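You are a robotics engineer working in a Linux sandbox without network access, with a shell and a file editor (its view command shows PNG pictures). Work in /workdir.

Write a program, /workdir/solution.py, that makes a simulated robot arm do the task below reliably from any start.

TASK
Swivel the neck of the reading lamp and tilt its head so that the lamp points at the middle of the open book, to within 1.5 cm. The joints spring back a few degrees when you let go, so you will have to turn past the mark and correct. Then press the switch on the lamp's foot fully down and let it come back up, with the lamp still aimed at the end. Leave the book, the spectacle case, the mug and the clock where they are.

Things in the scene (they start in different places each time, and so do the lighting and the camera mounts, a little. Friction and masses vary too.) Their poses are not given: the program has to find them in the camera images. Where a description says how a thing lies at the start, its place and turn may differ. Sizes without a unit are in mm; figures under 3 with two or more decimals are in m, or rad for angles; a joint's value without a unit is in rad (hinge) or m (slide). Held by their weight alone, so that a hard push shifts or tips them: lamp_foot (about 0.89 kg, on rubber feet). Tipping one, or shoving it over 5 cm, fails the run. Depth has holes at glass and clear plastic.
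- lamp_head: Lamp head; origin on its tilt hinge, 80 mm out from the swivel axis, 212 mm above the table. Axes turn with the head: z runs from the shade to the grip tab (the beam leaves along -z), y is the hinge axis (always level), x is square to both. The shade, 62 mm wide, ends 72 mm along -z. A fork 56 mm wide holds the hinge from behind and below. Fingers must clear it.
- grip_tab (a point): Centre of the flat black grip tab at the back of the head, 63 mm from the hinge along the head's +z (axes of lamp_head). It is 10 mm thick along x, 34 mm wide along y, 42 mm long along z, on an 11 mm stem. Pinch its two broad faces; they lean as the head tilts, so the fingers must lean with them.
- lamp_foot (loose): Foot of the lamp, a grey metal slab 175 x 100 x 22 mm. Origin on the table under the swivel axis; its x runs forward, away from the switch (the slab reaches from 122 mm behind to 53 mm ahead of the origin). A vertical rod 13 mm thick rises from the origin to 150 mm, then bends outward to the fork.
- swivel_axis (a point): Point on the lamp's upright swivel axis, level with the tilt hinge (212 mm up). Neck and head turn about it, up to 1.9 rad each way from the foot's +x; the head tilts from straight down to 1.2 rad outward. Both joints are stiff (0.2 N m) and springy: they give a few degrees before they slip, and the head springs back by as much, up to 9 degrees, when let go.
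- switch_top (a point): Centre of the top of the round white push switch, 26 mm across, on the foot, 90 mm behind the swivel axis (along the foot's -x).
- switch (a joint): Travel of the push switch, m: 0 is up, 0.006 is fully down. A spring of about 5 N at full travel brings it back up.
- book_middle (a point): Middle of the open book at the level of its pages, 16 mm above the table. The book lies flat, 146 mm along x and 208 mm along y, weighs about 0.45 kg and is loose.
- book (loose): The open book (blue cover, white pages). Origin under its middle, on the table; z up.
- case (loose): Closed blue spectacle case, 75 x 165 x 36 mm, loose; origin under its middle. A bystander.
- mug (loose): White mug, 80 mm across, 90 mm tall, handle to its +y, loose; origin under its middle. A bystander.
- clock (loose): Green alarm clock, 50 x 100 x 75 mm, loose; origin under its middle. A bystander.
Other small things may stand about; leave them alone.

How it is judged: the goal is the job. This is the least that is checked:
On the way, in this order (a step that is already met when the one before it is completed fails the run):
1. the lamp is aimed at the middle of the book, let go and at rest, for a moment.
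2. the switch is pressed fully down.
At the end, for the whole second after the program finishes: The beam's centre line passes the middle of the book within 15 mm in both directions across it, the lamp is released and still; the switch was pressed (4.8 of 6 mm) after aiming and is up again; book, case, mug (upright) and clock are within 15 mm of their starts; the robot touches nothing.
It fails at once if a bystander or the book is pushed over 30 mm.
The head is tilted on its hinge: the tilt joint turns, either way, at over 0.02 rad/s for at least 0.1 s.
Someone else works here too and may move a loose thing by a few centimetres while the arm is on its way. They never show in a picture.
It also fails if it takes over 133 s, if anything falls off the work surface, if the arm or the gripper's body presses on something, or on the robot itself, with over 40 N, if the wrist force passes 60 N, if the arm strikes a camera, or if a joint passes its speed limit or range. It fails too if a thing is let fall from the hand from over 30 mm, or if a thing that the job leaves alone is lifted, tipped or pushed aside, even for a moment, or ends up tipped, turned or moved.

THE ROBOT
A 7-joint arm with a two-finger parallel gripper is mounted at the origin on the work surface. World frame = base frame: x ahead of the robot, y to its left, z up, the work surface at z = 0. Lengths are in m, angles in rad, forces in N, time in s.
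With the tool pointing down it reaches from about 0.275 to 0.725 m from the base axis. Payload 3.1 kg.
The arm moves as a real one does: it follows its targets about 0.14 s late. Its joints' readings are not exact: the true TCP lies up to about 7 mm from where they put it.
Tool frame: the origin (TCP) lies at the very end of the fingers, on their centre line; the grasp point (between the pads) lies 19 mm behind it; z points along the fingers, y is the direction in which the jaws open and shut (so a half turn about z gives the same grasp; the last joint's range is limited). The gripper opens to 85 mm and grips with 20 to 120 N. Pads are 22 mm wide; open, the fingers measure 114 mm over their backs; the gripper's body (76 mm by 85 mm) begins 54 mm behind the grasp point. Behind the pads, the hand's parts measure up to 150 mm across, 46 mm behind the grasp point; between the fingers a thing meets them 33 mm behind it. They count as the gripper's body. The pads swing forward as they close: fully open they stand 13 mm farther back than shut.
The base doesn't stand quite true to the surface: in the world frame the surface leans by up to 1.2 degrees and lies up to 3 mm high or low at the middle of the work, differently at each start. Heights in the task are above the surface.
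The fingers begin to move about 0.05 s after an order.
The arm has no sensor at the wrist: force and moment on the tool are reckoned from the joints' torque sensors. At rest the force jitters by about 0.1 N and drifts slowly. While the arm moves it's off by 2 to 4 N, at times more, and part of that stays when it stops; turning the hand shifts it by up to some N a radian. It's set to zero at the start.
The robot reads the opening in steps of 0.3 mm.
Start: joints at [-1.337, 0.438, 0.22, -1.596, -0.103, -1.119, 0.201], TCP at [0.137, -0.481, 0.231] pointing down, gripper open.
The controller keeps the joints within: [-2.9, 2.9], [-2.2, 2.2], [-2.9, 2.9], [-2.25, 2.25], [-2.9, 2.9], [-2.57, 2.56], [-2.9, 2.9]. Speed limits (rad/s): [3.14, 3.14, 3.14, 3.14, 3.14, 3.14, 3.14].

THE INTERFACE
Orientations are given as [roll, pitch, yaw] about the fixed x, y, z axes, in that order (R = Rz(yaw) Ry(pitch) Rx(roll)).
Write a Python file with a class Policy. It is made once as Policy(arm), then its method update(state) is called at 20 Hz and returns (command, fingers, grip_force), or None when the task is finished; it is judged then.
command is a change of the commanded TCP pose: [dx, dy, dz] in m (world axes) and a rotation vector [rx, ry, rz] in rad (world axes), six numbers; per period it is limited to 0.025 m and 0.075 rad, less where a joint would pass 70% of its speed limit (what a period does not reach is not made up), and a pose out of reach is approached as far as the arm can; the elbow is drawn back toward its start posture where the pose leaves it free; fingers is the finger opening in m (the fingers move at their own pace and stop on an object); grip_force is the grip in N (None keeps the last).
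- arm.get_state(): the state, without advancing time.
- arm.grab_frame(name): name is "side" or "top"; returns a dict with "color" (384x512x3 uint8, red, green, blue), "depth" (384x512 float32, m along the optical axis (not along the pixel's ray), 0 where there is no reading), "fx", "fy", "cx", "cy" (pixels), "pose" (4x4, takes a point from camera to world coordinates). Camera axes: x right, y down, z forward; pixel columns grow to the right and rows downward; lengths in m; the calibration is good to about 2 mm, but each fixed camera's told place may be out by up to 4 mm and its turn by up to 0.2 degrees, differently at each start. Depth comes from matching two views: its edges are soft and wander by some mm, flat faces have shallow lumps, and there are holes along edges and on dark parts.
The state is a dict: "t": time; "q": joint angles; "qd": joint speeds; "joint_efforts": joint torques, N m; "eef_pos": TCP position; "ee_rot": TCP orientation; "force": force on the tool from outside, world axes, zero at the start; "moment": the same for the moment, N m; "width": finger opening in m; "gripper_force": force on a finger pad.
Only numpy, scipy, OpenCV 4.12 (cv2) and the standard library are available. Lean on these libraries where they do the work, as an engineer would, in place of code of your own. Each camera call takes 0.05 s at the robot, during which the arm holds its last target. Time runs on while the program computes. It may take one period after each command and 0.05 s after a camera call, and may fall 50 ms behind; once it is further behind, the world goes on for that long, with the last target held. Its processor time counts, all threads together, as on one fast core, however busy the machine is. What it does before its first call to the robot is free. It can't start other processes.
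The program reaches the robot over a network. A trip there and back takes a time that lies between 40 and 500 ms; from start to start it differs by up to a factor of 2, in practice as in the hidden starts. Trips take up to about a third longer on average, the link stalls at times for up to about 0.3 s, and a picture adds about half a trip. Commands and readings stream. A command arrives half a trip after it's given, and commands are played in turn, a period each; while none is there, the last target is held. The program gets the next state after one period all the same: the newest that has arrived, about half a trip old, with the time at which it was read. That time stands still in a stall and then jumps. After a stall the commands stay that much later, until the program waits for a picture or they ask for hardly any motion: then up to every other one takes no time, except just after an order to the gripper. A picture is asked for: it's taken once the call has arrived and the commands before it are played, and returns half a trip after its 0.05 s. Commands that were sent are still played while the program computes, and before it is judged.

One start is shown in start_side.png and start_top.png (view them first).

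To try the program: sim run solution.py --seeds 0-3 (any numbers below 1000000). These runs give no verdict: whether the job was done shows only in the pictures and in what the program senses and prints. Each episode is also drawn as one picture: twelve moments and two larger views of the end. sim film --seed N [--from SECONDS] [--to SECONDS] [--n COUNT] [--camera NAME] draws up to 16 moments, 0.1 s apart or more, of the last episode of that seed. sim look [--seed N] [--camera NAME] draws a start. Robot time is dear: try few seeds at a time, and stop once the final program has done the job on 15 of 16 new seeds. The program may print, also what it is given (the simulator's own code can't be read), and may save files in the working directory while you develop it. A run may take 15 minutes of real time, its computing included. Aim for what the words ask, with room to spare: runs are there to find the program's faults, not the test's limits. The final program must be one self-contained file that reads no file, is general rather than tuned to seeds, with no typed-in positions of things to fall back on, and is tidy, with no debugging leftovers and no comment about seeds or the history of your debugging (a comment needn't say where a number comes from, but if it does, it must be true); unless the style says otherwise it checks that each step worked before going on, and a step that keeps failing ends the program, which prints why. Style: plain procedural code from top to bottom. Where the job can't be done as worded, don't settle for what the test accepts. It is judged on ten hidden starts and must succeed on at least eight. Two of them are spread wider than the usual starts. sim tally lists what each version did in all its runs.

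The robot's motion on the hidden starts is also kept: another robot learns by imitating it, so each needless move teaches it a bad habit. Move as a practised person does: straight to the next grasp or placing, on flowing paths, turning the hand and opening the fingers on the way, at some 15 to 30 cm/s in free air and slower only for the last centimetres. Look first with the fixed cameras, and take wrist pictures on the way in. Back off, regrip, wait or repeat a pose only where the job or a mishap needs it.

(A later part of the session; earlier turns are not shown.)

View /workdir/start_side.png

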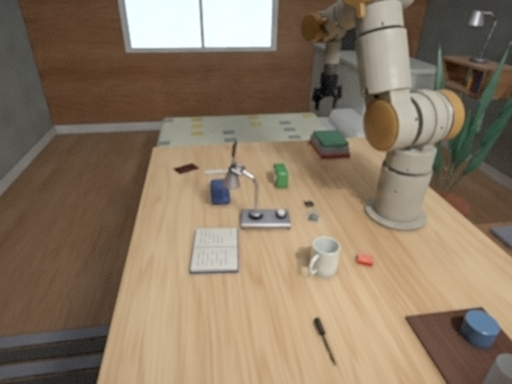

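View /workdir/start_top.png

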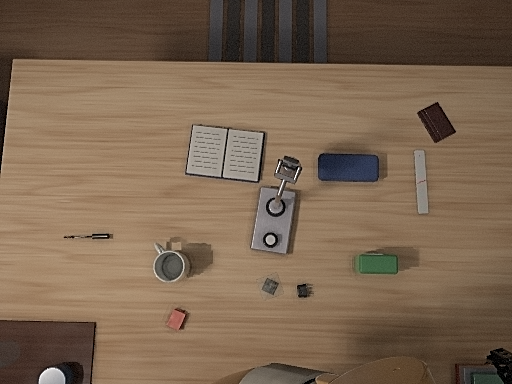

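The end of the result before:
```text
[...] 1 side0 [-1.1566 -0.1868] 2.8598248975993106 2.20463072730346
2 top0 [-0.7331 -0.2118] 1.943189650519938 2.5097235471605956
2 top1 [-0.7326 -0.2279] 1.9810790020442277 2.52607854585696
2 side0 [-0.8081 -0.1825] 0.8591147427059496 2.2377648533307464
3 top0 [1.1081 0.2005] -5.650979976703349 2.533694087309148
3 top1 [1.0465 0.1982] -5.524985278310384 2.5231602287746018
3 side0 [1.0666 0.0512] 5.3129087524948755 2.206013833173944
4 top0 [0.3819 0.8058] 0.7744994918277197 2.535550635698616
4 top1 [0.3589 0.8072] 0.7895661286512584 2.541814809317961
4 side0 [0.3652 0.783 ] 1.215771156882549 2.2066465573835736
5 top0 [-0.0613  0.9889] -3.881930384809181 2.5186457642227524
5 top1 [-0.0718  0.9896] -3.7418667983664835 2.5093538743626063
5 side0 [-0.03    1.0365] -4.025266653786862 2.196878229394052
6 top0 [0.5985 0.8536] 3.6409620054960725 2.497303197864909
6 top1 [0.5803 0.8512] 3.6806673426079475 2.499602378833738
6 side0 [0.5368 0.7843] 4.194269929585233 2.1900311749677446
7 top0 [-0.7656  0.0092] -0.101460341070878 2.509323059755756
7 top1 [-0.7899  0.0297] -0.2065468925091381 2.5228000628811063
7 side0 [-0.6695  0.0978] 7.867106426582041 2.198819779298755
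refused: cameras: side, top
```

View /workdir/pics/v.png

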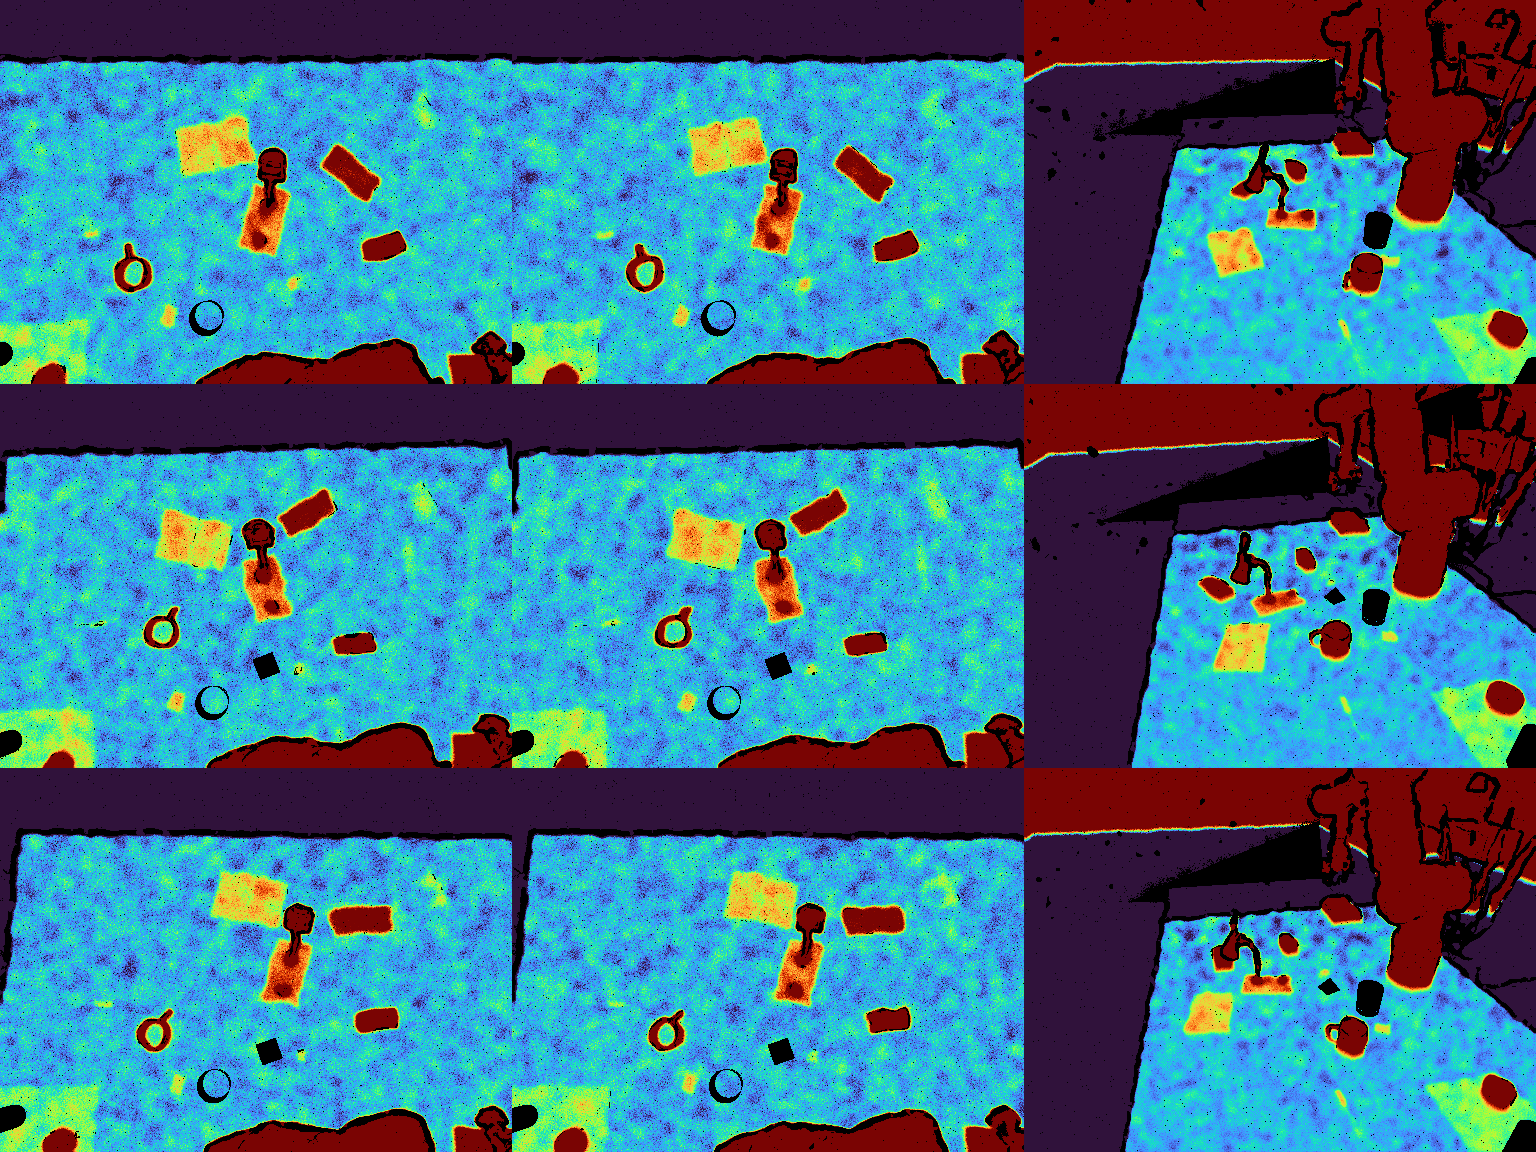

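```bash
cd /workdir; cat > dev/v4.py <<'E'
import pickle,numpy as np,cv2,sys
def cloud(f):
    z=f['depth']; v,u=np.mgrid[:384,:512]
    return np.stack([(u-f['cx'])/f['fx']*z,(v-f['cy'])/f['fy']*z,z],-1)@f['pose'][:3,:3].T+f['pose'][:3,3]
def proj(f,p):
    c=(p-f['pose'][:3,3])@f['pose'][:3,:3]; return c[0]/c[2]*f['fx']+f['cx'],c[1]/c[2]*f['fy']+f['cy']
cols=[]
for i in (0,1,3,6):
    d=pickle.load(open('data/cap%d.pkl'%i,'rb'))
    P=cloud(d['top0']); m=(P[...,2]>.18)&(P[...,2]<.3)&(P[...,0]>.35)&(abs(P[...,1])<.3)
    c=P[m].mean(0); c[2]=.205; col=[]
    for n in('top','side'):
        u,v=map(int,proj(d[n+'0'],c)); im=((d[n+'0']['color'].astype(int)+d[n+'1']['color'])//2).astype(np.uint8)
        col.append(cv2.resize(im[v-30:v+30,u-20:u+24,::-1],None,fx=9,fy=9,interpolation=cv2.INTER_CUBIC))
    cols.append(np.vstack(col))
cv2.imwrite('pics/v.png',np.hstack(cols))
E
python3 dev/v4.py
```

View /workdir/pics/v.png

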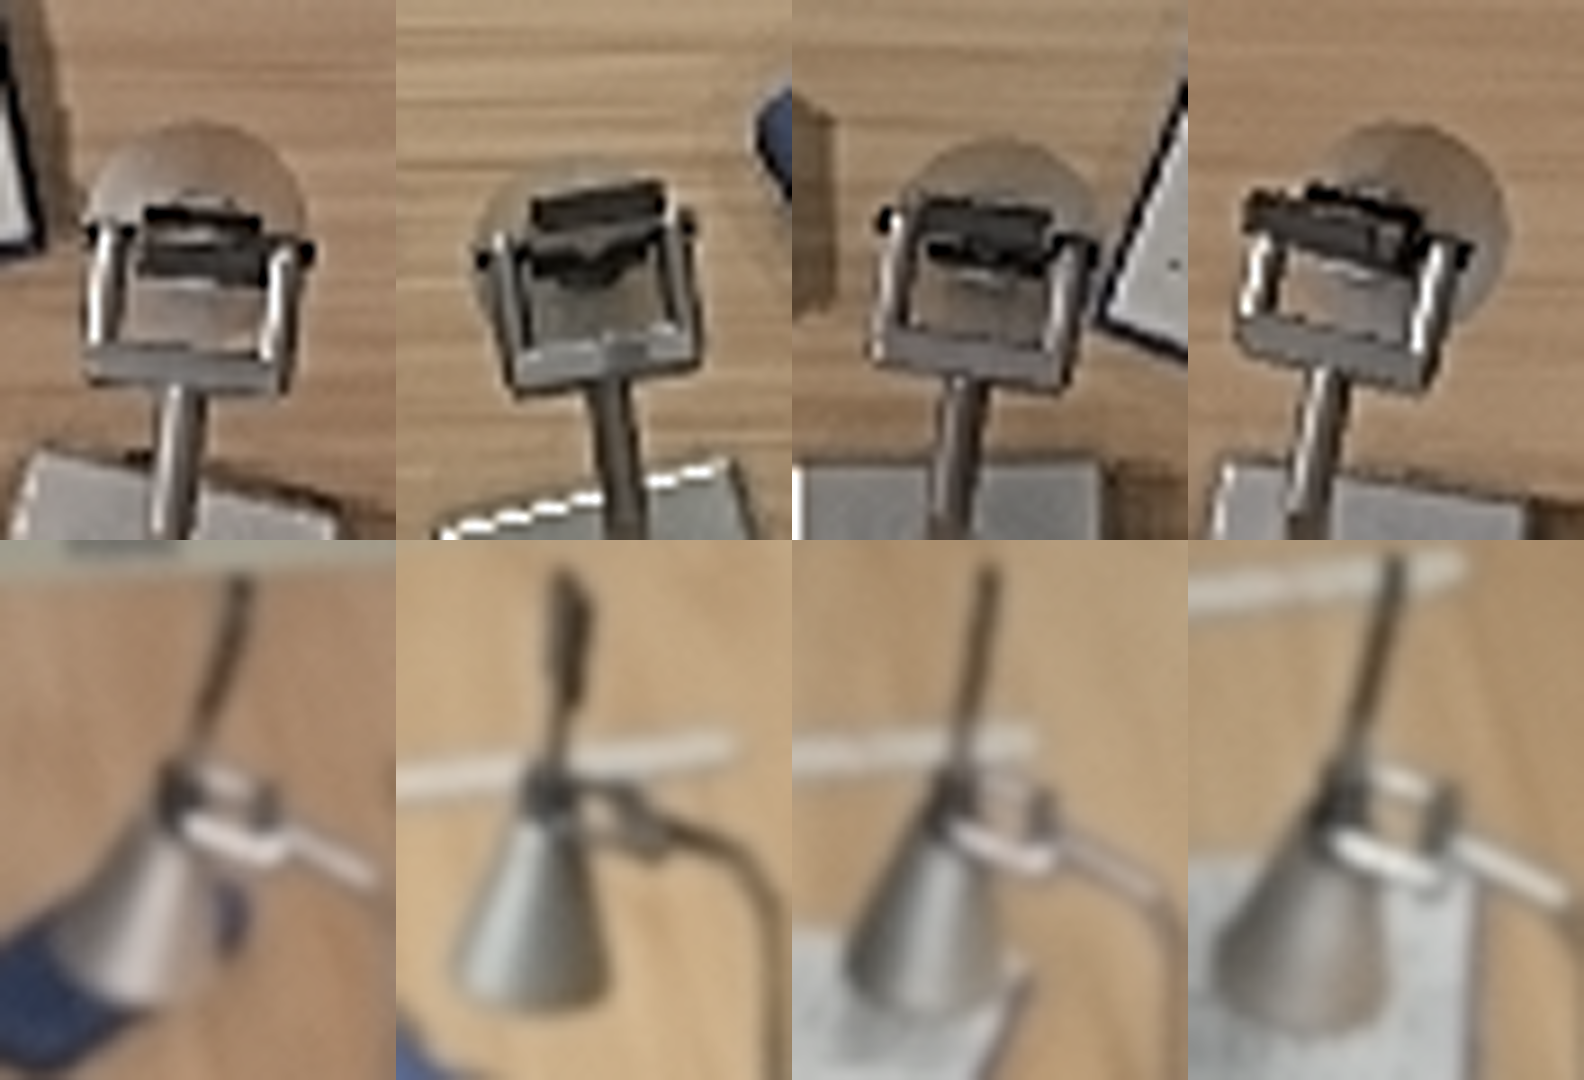

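```bash
cd /workdir; cat > dev/per.py <<'E'
import cv2
import numpy as np
from scipy import ndimage
from scipy.spatial.transform import Rotation

HINGE_OUT, HINGE_UP = 0.080, 0.212
TAB_OUT = 0.063
PAGE_UP = 0.016
WORK_MIDDLE = np.array([0.5, 0.0, 0.0])
D = dict(foot_top=24., foot_bot=3., ring_r=26., ring_h=27., col_r=17., col_h=36., sring_r=19., sring_h=28., sw_h=40.,
         bend_z=150., k_x=10., k_z=172., bar_x=42., bar_z=197., bar_t=5., bar_h=5., bar_w=28., arm_y=23.5, arm_r=4.5,
         pin_r=4., pin_w=30., hub_r=9., hub_w=16., cone_z=-6., cone_r=12., rim_r=31., rim_z=-72., rod_r=6.5,
         page_x=70., page_y=101., gut=2., cov_x=73., cov_y=104., cov_h=4., tab_t=5., tab_w=17., tab_0=42., tab_1=84.,
         blur_top=.8, blur_side=1.3)
FINE = 4


def turn(axis, angle):
    return Rotation.from_euler(axis, angle).as_matrix()


def cloud(view):
    z = view["depth"]
    v, u = np.indices(z.shape, dtype=np.float32)
    local = np.dstack([(u - view["cx"]) / view["fx"] * z, (v - view["cy"]) / view["fy"] * z, z])
    return cv2.transform(local.astype(np.float32), view["pose"][:3])


def project(view, points):
    local = (points - view["pose"][:3, 3]) @ view["pose"][:3, :3]
    return local[..., :2] / local[..., 2:] * [view["fx"], view["fy"]] + [view["cx"], view["cy"]]


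def table_plane(frame):
    p = cloud(frame)[::3, ::3].reshape(-1, 3) - WORK_MIDDLE
    p = p[np.all(np.abs(p) < [0.35, 0.5, 0.03], axis=1)]
    terms = np.c_[p[:, :2], np.ones(len(p))]
    keep = np.ones(len(p), bool)
    for limit in (0.010, 0.006, 0.005, 0.005):
        plane = np.linalg.lstsq(terms[keep], p[keep, 2], rcond=None)[0]
        keep = np.abs(p[:, 2] - terms @ plane) < limit
    return plane


def levelling(plane):
    m = np.eye(4)
    m[:3, :3] = Rotation.from_rotvec([-plane[1], plane[0], 0]).as_matrix()
    m[:3, 3] = WORK_MIDDLE - m[:3, :3] @ WORK_MIDDLE
    return m


def make_view(name, frame, plane, shift=np.zeros(3)):
    view = dict(frame, name=name, pose=levelling(plane) @ frame["pose"])
    above = view["pose"][2, 3]
    view["depth"] = frame["depth"] * np.float32(above / (above - plane[2]))
    view["pose"][:3, 3] += shift
    view["points"] = cloud(view)
    view["height"] = np.where(frame["depth"] > 0, view["points"][..., 2], np.nan).astype(np.float32)
    view["image"] = cv2.GaussianBlur(frame["color"].astype(np.float32), (0, 0), 0.7)
    view["hidden"] = np.zeros(frame["depth"].shape, bool)
    return view


def sample(view, layer, points, mode=cv2.INTER_LINEAR):
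    return cv2.remap(layer, project(view, points).astype(np.float32), None, mode, borderMode=cv2.BORDER_REPLICATE)


CELL = 0.004
GRID = np.dstack(np.meshgrid(np.arange(0.2, 0.95, CELL), np.arange(-0.45, 0.45, CELL), indexing="ij"))


def inside(xy, angle, half):
    return np.all(np.abs(xy @ turn("z", angle)[:2, :2]) < half, axis=-1)


def find_slab(views, size, taken=None):
    points = np.dstack([GRID, np.full(GRID.shape[:2], size[2])])
    votes = np.zeros(GRID.shape[:2], np.float32)
    for view in views:
        rise = sample(view, view["height"], points, cv2.INTER_NEAREST) - size[2]
        grey = cv2.cvtColor(sample(view, view["image"], points), cv2.COLOR_RGB2HSV)[..., 1] < 0.3
        votes += (rise < 0.02) * np.where((rise > -size[2] / 2) & grey, 1, -1)
    if taken is not None:
        votes[taken] = -1
    half = np.array(size[:2]) / 2
    n = int((np.hypot(*half) + 0.02) / CELL)
    offsets = np.dstack(np.mgrid[-n:n + 1, -n:n + 1]) * CELL
    best = (-np.inf,)
    for angle in np.radians(np.arange(-90, 90, 4)):
        core = inside(offsets, angle, half)
        kernel = 2.0 * core - inside(offsets, angle, half + 0.012)
        score = cv2.filter2D(votes, -1, kernel.astype(np.float32) / np.abs(kernel).sum())
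        cell = np.unravel_index(score.argmax(), score.shape)
        if score[cell] > best[0]:
            best = (score[cell], np.array([*GRID[cell], angle]))
    return best


def prism(bottom, top):
    """Faces of a convex solid between two rings of corners, anticlockwise from outside."""
    n = len(bottom)
    return [np.array([bottom[i], bottom[(i + 1) % n], top[(i + 1) % n], top[i]]) for i in range(n)] + [bottom[::-1], top]


def box(x, y, z):
    corners = [(x[0], y[0]), (x[1], y[0]), (x[1], y[1]), (x[0], y[1])]
    return prism(*(np.c_[corners, np.full(4, level)] for level in z))


def tube(a, b, radius, end_radius=None, sides=6):
    a, b = np.array(a, float), np.array(b, float)
    axes = Rotation.align_vectors([b - a], [[0, 0, 1]])[0]
    angles = np.arange(sides) * 2 * np.pi / sides
    ring = axes.apply(np.c_[np.cos(angles), np.sin(angles), np.zeros(sides)]) / np.sinc(1 / sides)
    return prism(a + radius * ring, b + (end_radius or radius) * ring)


def mesh(solids):
    """solids: (link, dark, faces) in the order they cover each other seen from above."""
    faces = [f for _, solid in solids for f in solid]
    return {"corners": np.concatenate(faces) / 1000,
            "link": np.concatenate([[link] * len(f) for link, solid in solids for f in solid]),
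            "start": np.cumsum([0] + [len(f) for f in faces]),
            "solid": np.array([i for i, (_, solid) in enumerate(solids) for _ in solid])}


def lamp_mesh(d):
    g = type("g", (), d)
    bar = np.array([g.bar_x, 0, g.bar_z])
    return mesh([
        (0, box((-122, 53), (-50, 50), (g.foot_bot, g.foot_top))),
        (0, tube((0, 0, g.foot_top), (0, 0, g.ring_h), g.ring_r, sides=12)),
        (0, tube((0, 0, g.ring_h), (0, 0, g.col_h), g.col_r, sides=12)),
        (0, tube((-90, 0, g.foot_top), (-90, 0, g.sring_h), g.sring_r, sides=12)),
        (0, tube((-90, 0, g.sring_h), (-90, 0, g.sw_h), 13, sides=12)),
        (1, tube((0, 0, g.col_h), (0, 0, g.bend_z), g.rod_r)),
        (1, tube((0, 0, g.bend_z), (g.k_x, 0, g.k_z), g.rod_r)),
        (1, tube((g.k_x, 0, g.k_z), bar, g.rod_r)),
        (2, tube((0, 0, g.rim_z), (0, 0, g.cone_z), g.rim_r, g.cone_r, sides=16)),
        (1, box((g.bar_x - g.bar_t, g.bar_x + g.bar_t), (-g.bar_w, g.bar_w), (g.bar_z - g.bar_h, g.bar_z + g.bar_h))),
        (2, tube((0, -g.hub_w, 0), (0, g.hub_w, 0), g.hub_r)),
        (2, tube((0, g.hub_w, 0), (0, g.pin_w, 0), g.pin_r, sides=4)),
        (2, tube((0, -g.pin_w, 0), (0, -g.hub_w, 0), g.pin_r, sides=4)),
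        (1, tube(bar + (0, g.arm_y, 0), (80, g.arm_y, 212), g.arm_r)),
        (1, tube(bar - (0, g.arm_y, 0), (80, -g.arm_y, 212), g.arm_r)),
        (2, tube((0, 0, g.hub_r), (0, 0, g.tab_0), 5.5)),
        (2, box((-g.tab_t, g.tab_t), (-g.tab_w, g.tab_w), (g.tab_0, g.tab_1)))]) | {"links": lamp_links, "stacked": 5}


def book_mesh(d):
    g = type("g", (), d)
    return mesh([(0, box((-g.cov_x, g.cov_x), (-g.cov_y, g.cov_y), (0, g.cov_h))),
                 (0, box((-g.page_x, g.page_x), (-g.page_y, -g.gut), (g.cov_h, 16))),
                 (0, box((-g.page_x, g.page_x), (g.gut, g.page_y), (g.cov_h, 16)))]) | {"links": book_links, "stacked": 1}


def lamp_links(lamp):
    x, y, yaw, swivel, tilt = lamp
    origin, neck = np.array([x, y, 0]), turn("z", swivel)
    return [(turn("z", yaw), origin), (neck, origin), (neck @ turn("y", -tilt), origin + neck @ [HINGE_OUT, 0, HINGE_UP])]


def book_links(book):
    return [(turn("z", book[2]), np.array([book[0], book[1], 0]))]


def place(model, pose):
    corners = np.empty_like(model["corners"])
    for i, (rot, origin) in enumerate(model["links"](pose)):
        own = model["link"] == i
        corners[own] = model["corners"][own] @ rot.T + origin
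    return corners


def draw_order(view, model, pose):
    corners = place(model, pose)
    owner = np.repeat(model["solid"], np.diff(model["start"]))
    far = ndimage.mean(np.linalg.norm(corners - view["pose"][:3, 3], axis=1), owner, np.unique(owner))
    far[:model["stacked"]] = np.inf
    return np.argsort(-far[model["solid"]], kind="stable")


def draw(view, model, pose, window, order):
    (u0, v0), (u1, v1) = window
    pixels = (project(view, place(model, pose)) - [u0, v0] + 0.5) * FINE - 0.5
    start = model["start"]
    a, b = (pixels[start[:-1] + k] - pixels[start[:-1]] for k in (1, 2))
    facing = a[:, 0] * b[:, 1] < a[:, 1] * b[:, 0]
    fixed = np.rint(pixels * 16).astype(np.int32)
    labels = np.zeros(((v1 - v0) * FINE, (u1 - u0) * FINE), np.uint8)
    for face in order[facing[order]]:
        cv2.fillConvexPoly(labels, fixed[start[face]:start[face + 1]], int(face) + 1, shift=4)
    return labels


def compare(view, model, pose, variants, debug=None):
    """Residuals and their slopes. variants: list of ((model, pose), (model, pose))"""
    pixels = project(view, place(model, pose))
    limit = view["depth"].shape[::-1]
    window = np.clip([pixels.min(0) - 7, pixels.max(0) + 8], 0, limit).astype(int)
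    crop = np.s_[window[0, 1]:window[1, 1], window[0, 0]:window[1, 0]]
    image, hidden = view["image"][crop], view["hidden"][crop]
    h, w = hidden.shape
    blur = D["blur_" + view["name"]]
    order = draw_order(view, model, pose)
    labels = draw(view, model, pose, window, order)
    covered = cv2.resize((labels > 0).astype(np.float32), (w, h), interpolation=cv2.INTER_AREA)
    gap = cv2.distanceTransform((covered < 0.5).astype(np.uint8), cv2.DIST_L2, 3)
    clear = ((gap > 1.2 + blur) & ~hidden).astype(np.float32)
    behind = cv2.GaussianBlur(image * clear[..., None], (25, 25), 1.5) / (cv2.GaussianBlur(clear, (25, 25), 1.5)[..., None] + 1e-20)
    used = (gap < 2.2 + blur) & ~hidden
    faces = np.flatnonzero(np.bincount(labels.ravel()))
    column = np.zeros(256, int)
    column[faces] = np.arange(len(faces))
    cell = np.arange(h * w).reshape(h, w).repeat(FINE, 0).repeat(FINE, 1)
    share = np.bincount((cell * len(faces) + column[labels]).ravel(), minlength=h * w * len(faces))
    share = cv2.GaussianBlur(share.reshape(h, w, -1).astype(np.float32) / FINE ** 2, (0, 0), blur)[used]
    target = image[used] - share[:, :1] * behind[used]
    share = share[:, 1:]
    solid = model["solid"][faces[1:] - 1]
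    same = solid[:, None] == solid
    alike = 0.15 * (np.eye(len(solid)) - same / same.sum(1)) + 1e-4 * np.eye(len(solid))
    weight = np.ones((len(target), 1), np.float32)
    for _ in range(3):
        solver = np.linalg.inv(share.T @ (weight * share) + alike).astype(np.float32)
        weighted = (weight * share).T
        colours = solver @ (weighted @ target)
        error = target - share @ colours
        e2 = np.mean(error ** 2, axis=1, keepdims=True)
        last, weight = weight, 1 / (1 + e2 / 12.0 ** 2)
    palette = np.zeros((256, 4), np.float32)
    palette[faces[1:], :3], palette[0, 3] = colours, 1
    slopes = []
    for plus, minus in variants:
        change = palette.take(draw(view, *plus, window, order), axis=0) - palette.take(draw(view, *minus, window, order), axis=0)
        change = cv2.GaussianBlur(cv2.resize(change, (w, h), interpolation=cv2.INTER_AREA), (0, 0), blur)[used]
        change = (change[:, :3] + change[:, 3:] * behind[used]) / 2
        change -= share @ (solver @ (weighted @ change))
        slopes.append((change * np.sqrt(last)).ravel())
    if debug is not None:
        syn = image.copy(); syn[used] -= error; syn[hidden] *= .5
        e = np.full_like(image, 128); e[used] += 3 * error
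        debug.append(np.clip(np.hstack([image, syn, e]), 0, 255).astype(np.uint8))
    return (error * np.sqrt(last)).ravel(), np.array(slopes).T, np.log1p(e2 / 144).mean()


STEP = np.array([0.001, 0.001, 0.015, 0.015, 0.02])


def refine(views, model, pose, rounds=8, debug=None, free=None):
    pose = np.array(pose, float)
    steps = np.diag(STEP[:len(pose)])
    if free is not None: steps = steps[free]
    for k in range(rounds):
        parts = [compare(v, model, pose, [((model, pose + s), (model, pose - s)) for s in steps]) for v in views]
        error, slopes = (np.concatenate([p[i] for p in parts]) for i in (0, 1))
        move = np.linalg.solve(slopes.T @ slopes + 10 * np.eye(len(steps)), slopes.T @ error)
        pose += np.clip(1.3 * move, -3, 3) @ steps
        if np.abs(move).max() < 0.08:
            break
    if debug is not None:
        for v in views: compare(v, model, pose, [], debug)
    return pose, [round(float(p[2]), 3) for p in parts] + [k]


def guess_head(views, foot):
    top = views[0]
    p = top["points"][(top["height"] > 0.16) & (top["height"] < 0.30) & ~top["hidden"]][:, :2] - foot[:2]
    p = p[np.hypot(*p.T) < 0.16]
    rough = np.arctan2(*p.mean(0)[::-1])
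    return search_head(views, foot, rough + np.radians(np.arange(-8, 9, 1.0)), np.radians(np.arange(-4, 70, 1.0)))


def search_head(views, foot, swivels, tilts):
    angles = np.dstack(np.meshgrid(swivels, tilts)).reshape(-1, 2)
    rot = Rotation.from_euler("ZY", angles * [1, -1]).as_matrix()
    hinge = np.c_[foot[0] + HINGE_OUT * np.cos(angles[:, 0]), foot[1] + HINGE_OUT * np.sin(angles[:, 0]), np.full(len(angles), HINGE_UP)]
    black = np.array([(0, y, z) for y in (-0.013, 0, 0.013) for z in (0, 0.047, 0.063, 0.079)])
    points = hinge[:, None] + np.einsum("nij,kj->nki", rot, black)
    light = sum(sample(v, v["image"], points).mean(axis=(1, 2)) for v in views)
    return np.r_[foot, angles[light.argmin()]]


def guess_foot(views, book):
    score, (x, y, yaw) = find_slab(views, (0.175, 0.100, 0.024), inside(GRID - book[:2], book[2], (0.073, 0.104)))
    best = []
    for a in (yaw, yaw + np.pi):
        ahead = np.array([np.cos(a), np.sin(a), 0])
        origin = np.array([x, y, 0.028]) + 0.0345 * ahead
        t = np.linspace(0, 2 * np.pi, 16)
        ring = np.c_[np.cos(t), np.sin(t), 0 * t]
        pts = np.array([origin + 0.022 * ring, origin - 0.09 * ahead + 0.016 * ring])
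        best.append((sample(views[0], views[0]["image"], pts).mean(), origin[0], origin[1], a))
    return score, np.array(min(best)[1:])
E
cat > dev/t1.py <<'E'
import sys,pickle,time; sys.path.insert(0,'dev')
from per import *
cv2.setNumThreads(1)
np.set_printoptions(precision=1,suppress=True,linewidth=170)
U=np.array([1e3,1e3,57.3,57.3,57.3])
def tile(dbg,n,f,path='pics/v.png'):
    H=max(a.shape[0] for a in dbg);W=max(a.shape[1] for a in dbg)
    t=[np.pad(a,((0,H-a.shape[0]),(0,W-a.shape[1]),(0,0))) for a in dbg]
    while len(t)%n:t.append(t[0]*0)
    cv2.imwrite(path,cv2.resize(np.vstack([np.hstack(t[i:i+n]) for i in range(0,len(t),n)])[...,::-1],None,fx=f,fy=f,interpolation=cv2.INTER_CUBIC))
if __name__=='__main__':
  L,B=lamp_mesh(D),book_mesh(D);dbg=[];out=[]
  for i in range(8):
    d=pickle.load(open('data/cap%d.pkl'%i,'rb'));t=time.process_time()
    V=[make_view(n,d[n+'0'],table_plane(d[n+'0'])) for n in('top','side')]
    s,b=find_slab(V,(.146,.208,.016)); s2,f=guess_foot(V,b); l=guess_head(V,f)
    print(i,'guess',s,s2,b*U[:3],l*U,time.process_time()-t)
    for v in V:
        b1,c1=refine([v],B,b);l1,c2=refine([v],L,l,debug=dbg if i<4 else None)
        print('   ',v['name'],b1*U[:3],c1,l1*U,c2,time.process_time()-t)
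        out.append((v,b1,l1))
  tile(dbg,2,3.5); pickle.dump(out,open('data/fit0.pk','wb'))
E
OMP_NUM_THREADS=1 OPENBLAS_NUM_THREADS=1 python3 dev/t1.py
```

View /workdir/pics/v.png

```text
0 guess 1.6488023 1.5434356 [688. 122.  10.] [513.5 -22.3 -14.   -9.3  17. ] 0.263421032
    top [689.9 121.6  10.8] [0.504, 3] [514.  -24.7 -14.1  -6.4  15.2] [0.665, 7] 0.46183446100000003
    side [684.8 124.4  11.3] [0.169, 7] [509.6 -20.2 -13.6 -11.   15.5] [0.481, 3] 0.590248262
1 guess 1.6119463 1.5617243 [664. 190. -14.] [557.5   2.3  14.    4.1  11. ] 0.22711549099999995
    top [664.1 192.5 -14.2] [0.465, 2] [556.2  -0.9  13.1   8.2  11.6] [0.693, 3] 0.334195209
    side [666.7 188.7 -14.2] [0.133, 4] [558.5  -0.4  13.3   1.2  10.3] [0.354, 7] 0.5288676510000001
2 guess 1.5704426 1.5160025 [740.  50. -10.] [565.5 -66.3 -14.  -11.7   8. ] 0.22717143500000003
    top [739.   49.1  -9.8] [0.454, 1] [564.2 -68.  -12.4  -9.9   9.6] [0.624, 5] 0.35707017500000005
    side [741.1  46.8  -9.3] [0.131, 4] [566.7 -75.  -11.1  -5.7   9.4] [0.374, 7] 0.5158956910000001
3 guess 1.5282177 1.4847502 [ 648. -122.  -18.] [514.5  39.2   2.   -9.5   8. ] 0.22761617099999976
    top [ 647.8 -126.3  -20. ] [0.691, 4] [519.   37.1   2.1  -8.9   9.9] [0.616, 7] 0.39967474999999997
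    side [ 646.2 -126.3  -20.4] [0.415, 5] [517.4  34.6  -1.   -6.7   9.2] [0.501, 7] 0.5937039099999999
4 guess 1.5245436 1.3771873 [672. 150.  -6.] [534.   32.  -10.  -13.7  13. ] 0.2825074479999996
    top [671.1 145.8  -2.5] [0.415, 4] [533.9  27.5 -11.8  -9.5  12. ] [0.576, 7] 0.4513179789999997
    side [672.4 149.   -2.4] [0.137, 3] [535.1  28.8 -11.3  -5.5  12.7] [0.512, 6] 0.5893438289999997
5 guess 1.5853263 1.3926022 [640. 258.  22.] [502.5 128.8  -2.  -19.9  10. ] 0.2259522610000002
    top [637.4 254.7  22.4] [0.524, 7] [498.7 126.3  -6.6 -17.6   9.8] [0.54, 6] 0.41108752800000037
    side [640.5 260.6  22.5] [0.142, 2] [501.8 134.4  -3.9 -21.8  10.8] [0.416, 7] 0.6171148420000003
6 guess 1.319529 1.4808813 [636. -58. -10.] [546.  140.  -10.  -14.9  13. ] 0.23156074300000018
    top [636.3 -58.6  -9.7] [0.811, 2] [545.7 138.3  -8.2 -14.   14.9] [0.577, 4] 0.34846941700000045
    side [637.4 -62.2  -9.7] [0.779, 5] [548.8 143.6  -7.7 -17.1  15.9] [0.536, 7] 0.5631684230000005
7 guess 1.4701825 1.555987 [ 628. -150.  -26.] [534.3   2.4  -6.    8.2   9. ] 0.23565298699999992
    top [ 626.7 -151.   -25. ] [0.43, 4] [534.4   3.5  -3.7   8.   11.9] [0.543, 6] 0.39169207299999975
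    side [ 630.9 -145.2  -24.9] [0.473, 7] [534.9   8.4  -4.2   1.2  11.6] [0.476, 7] 0.5677658980000002
```

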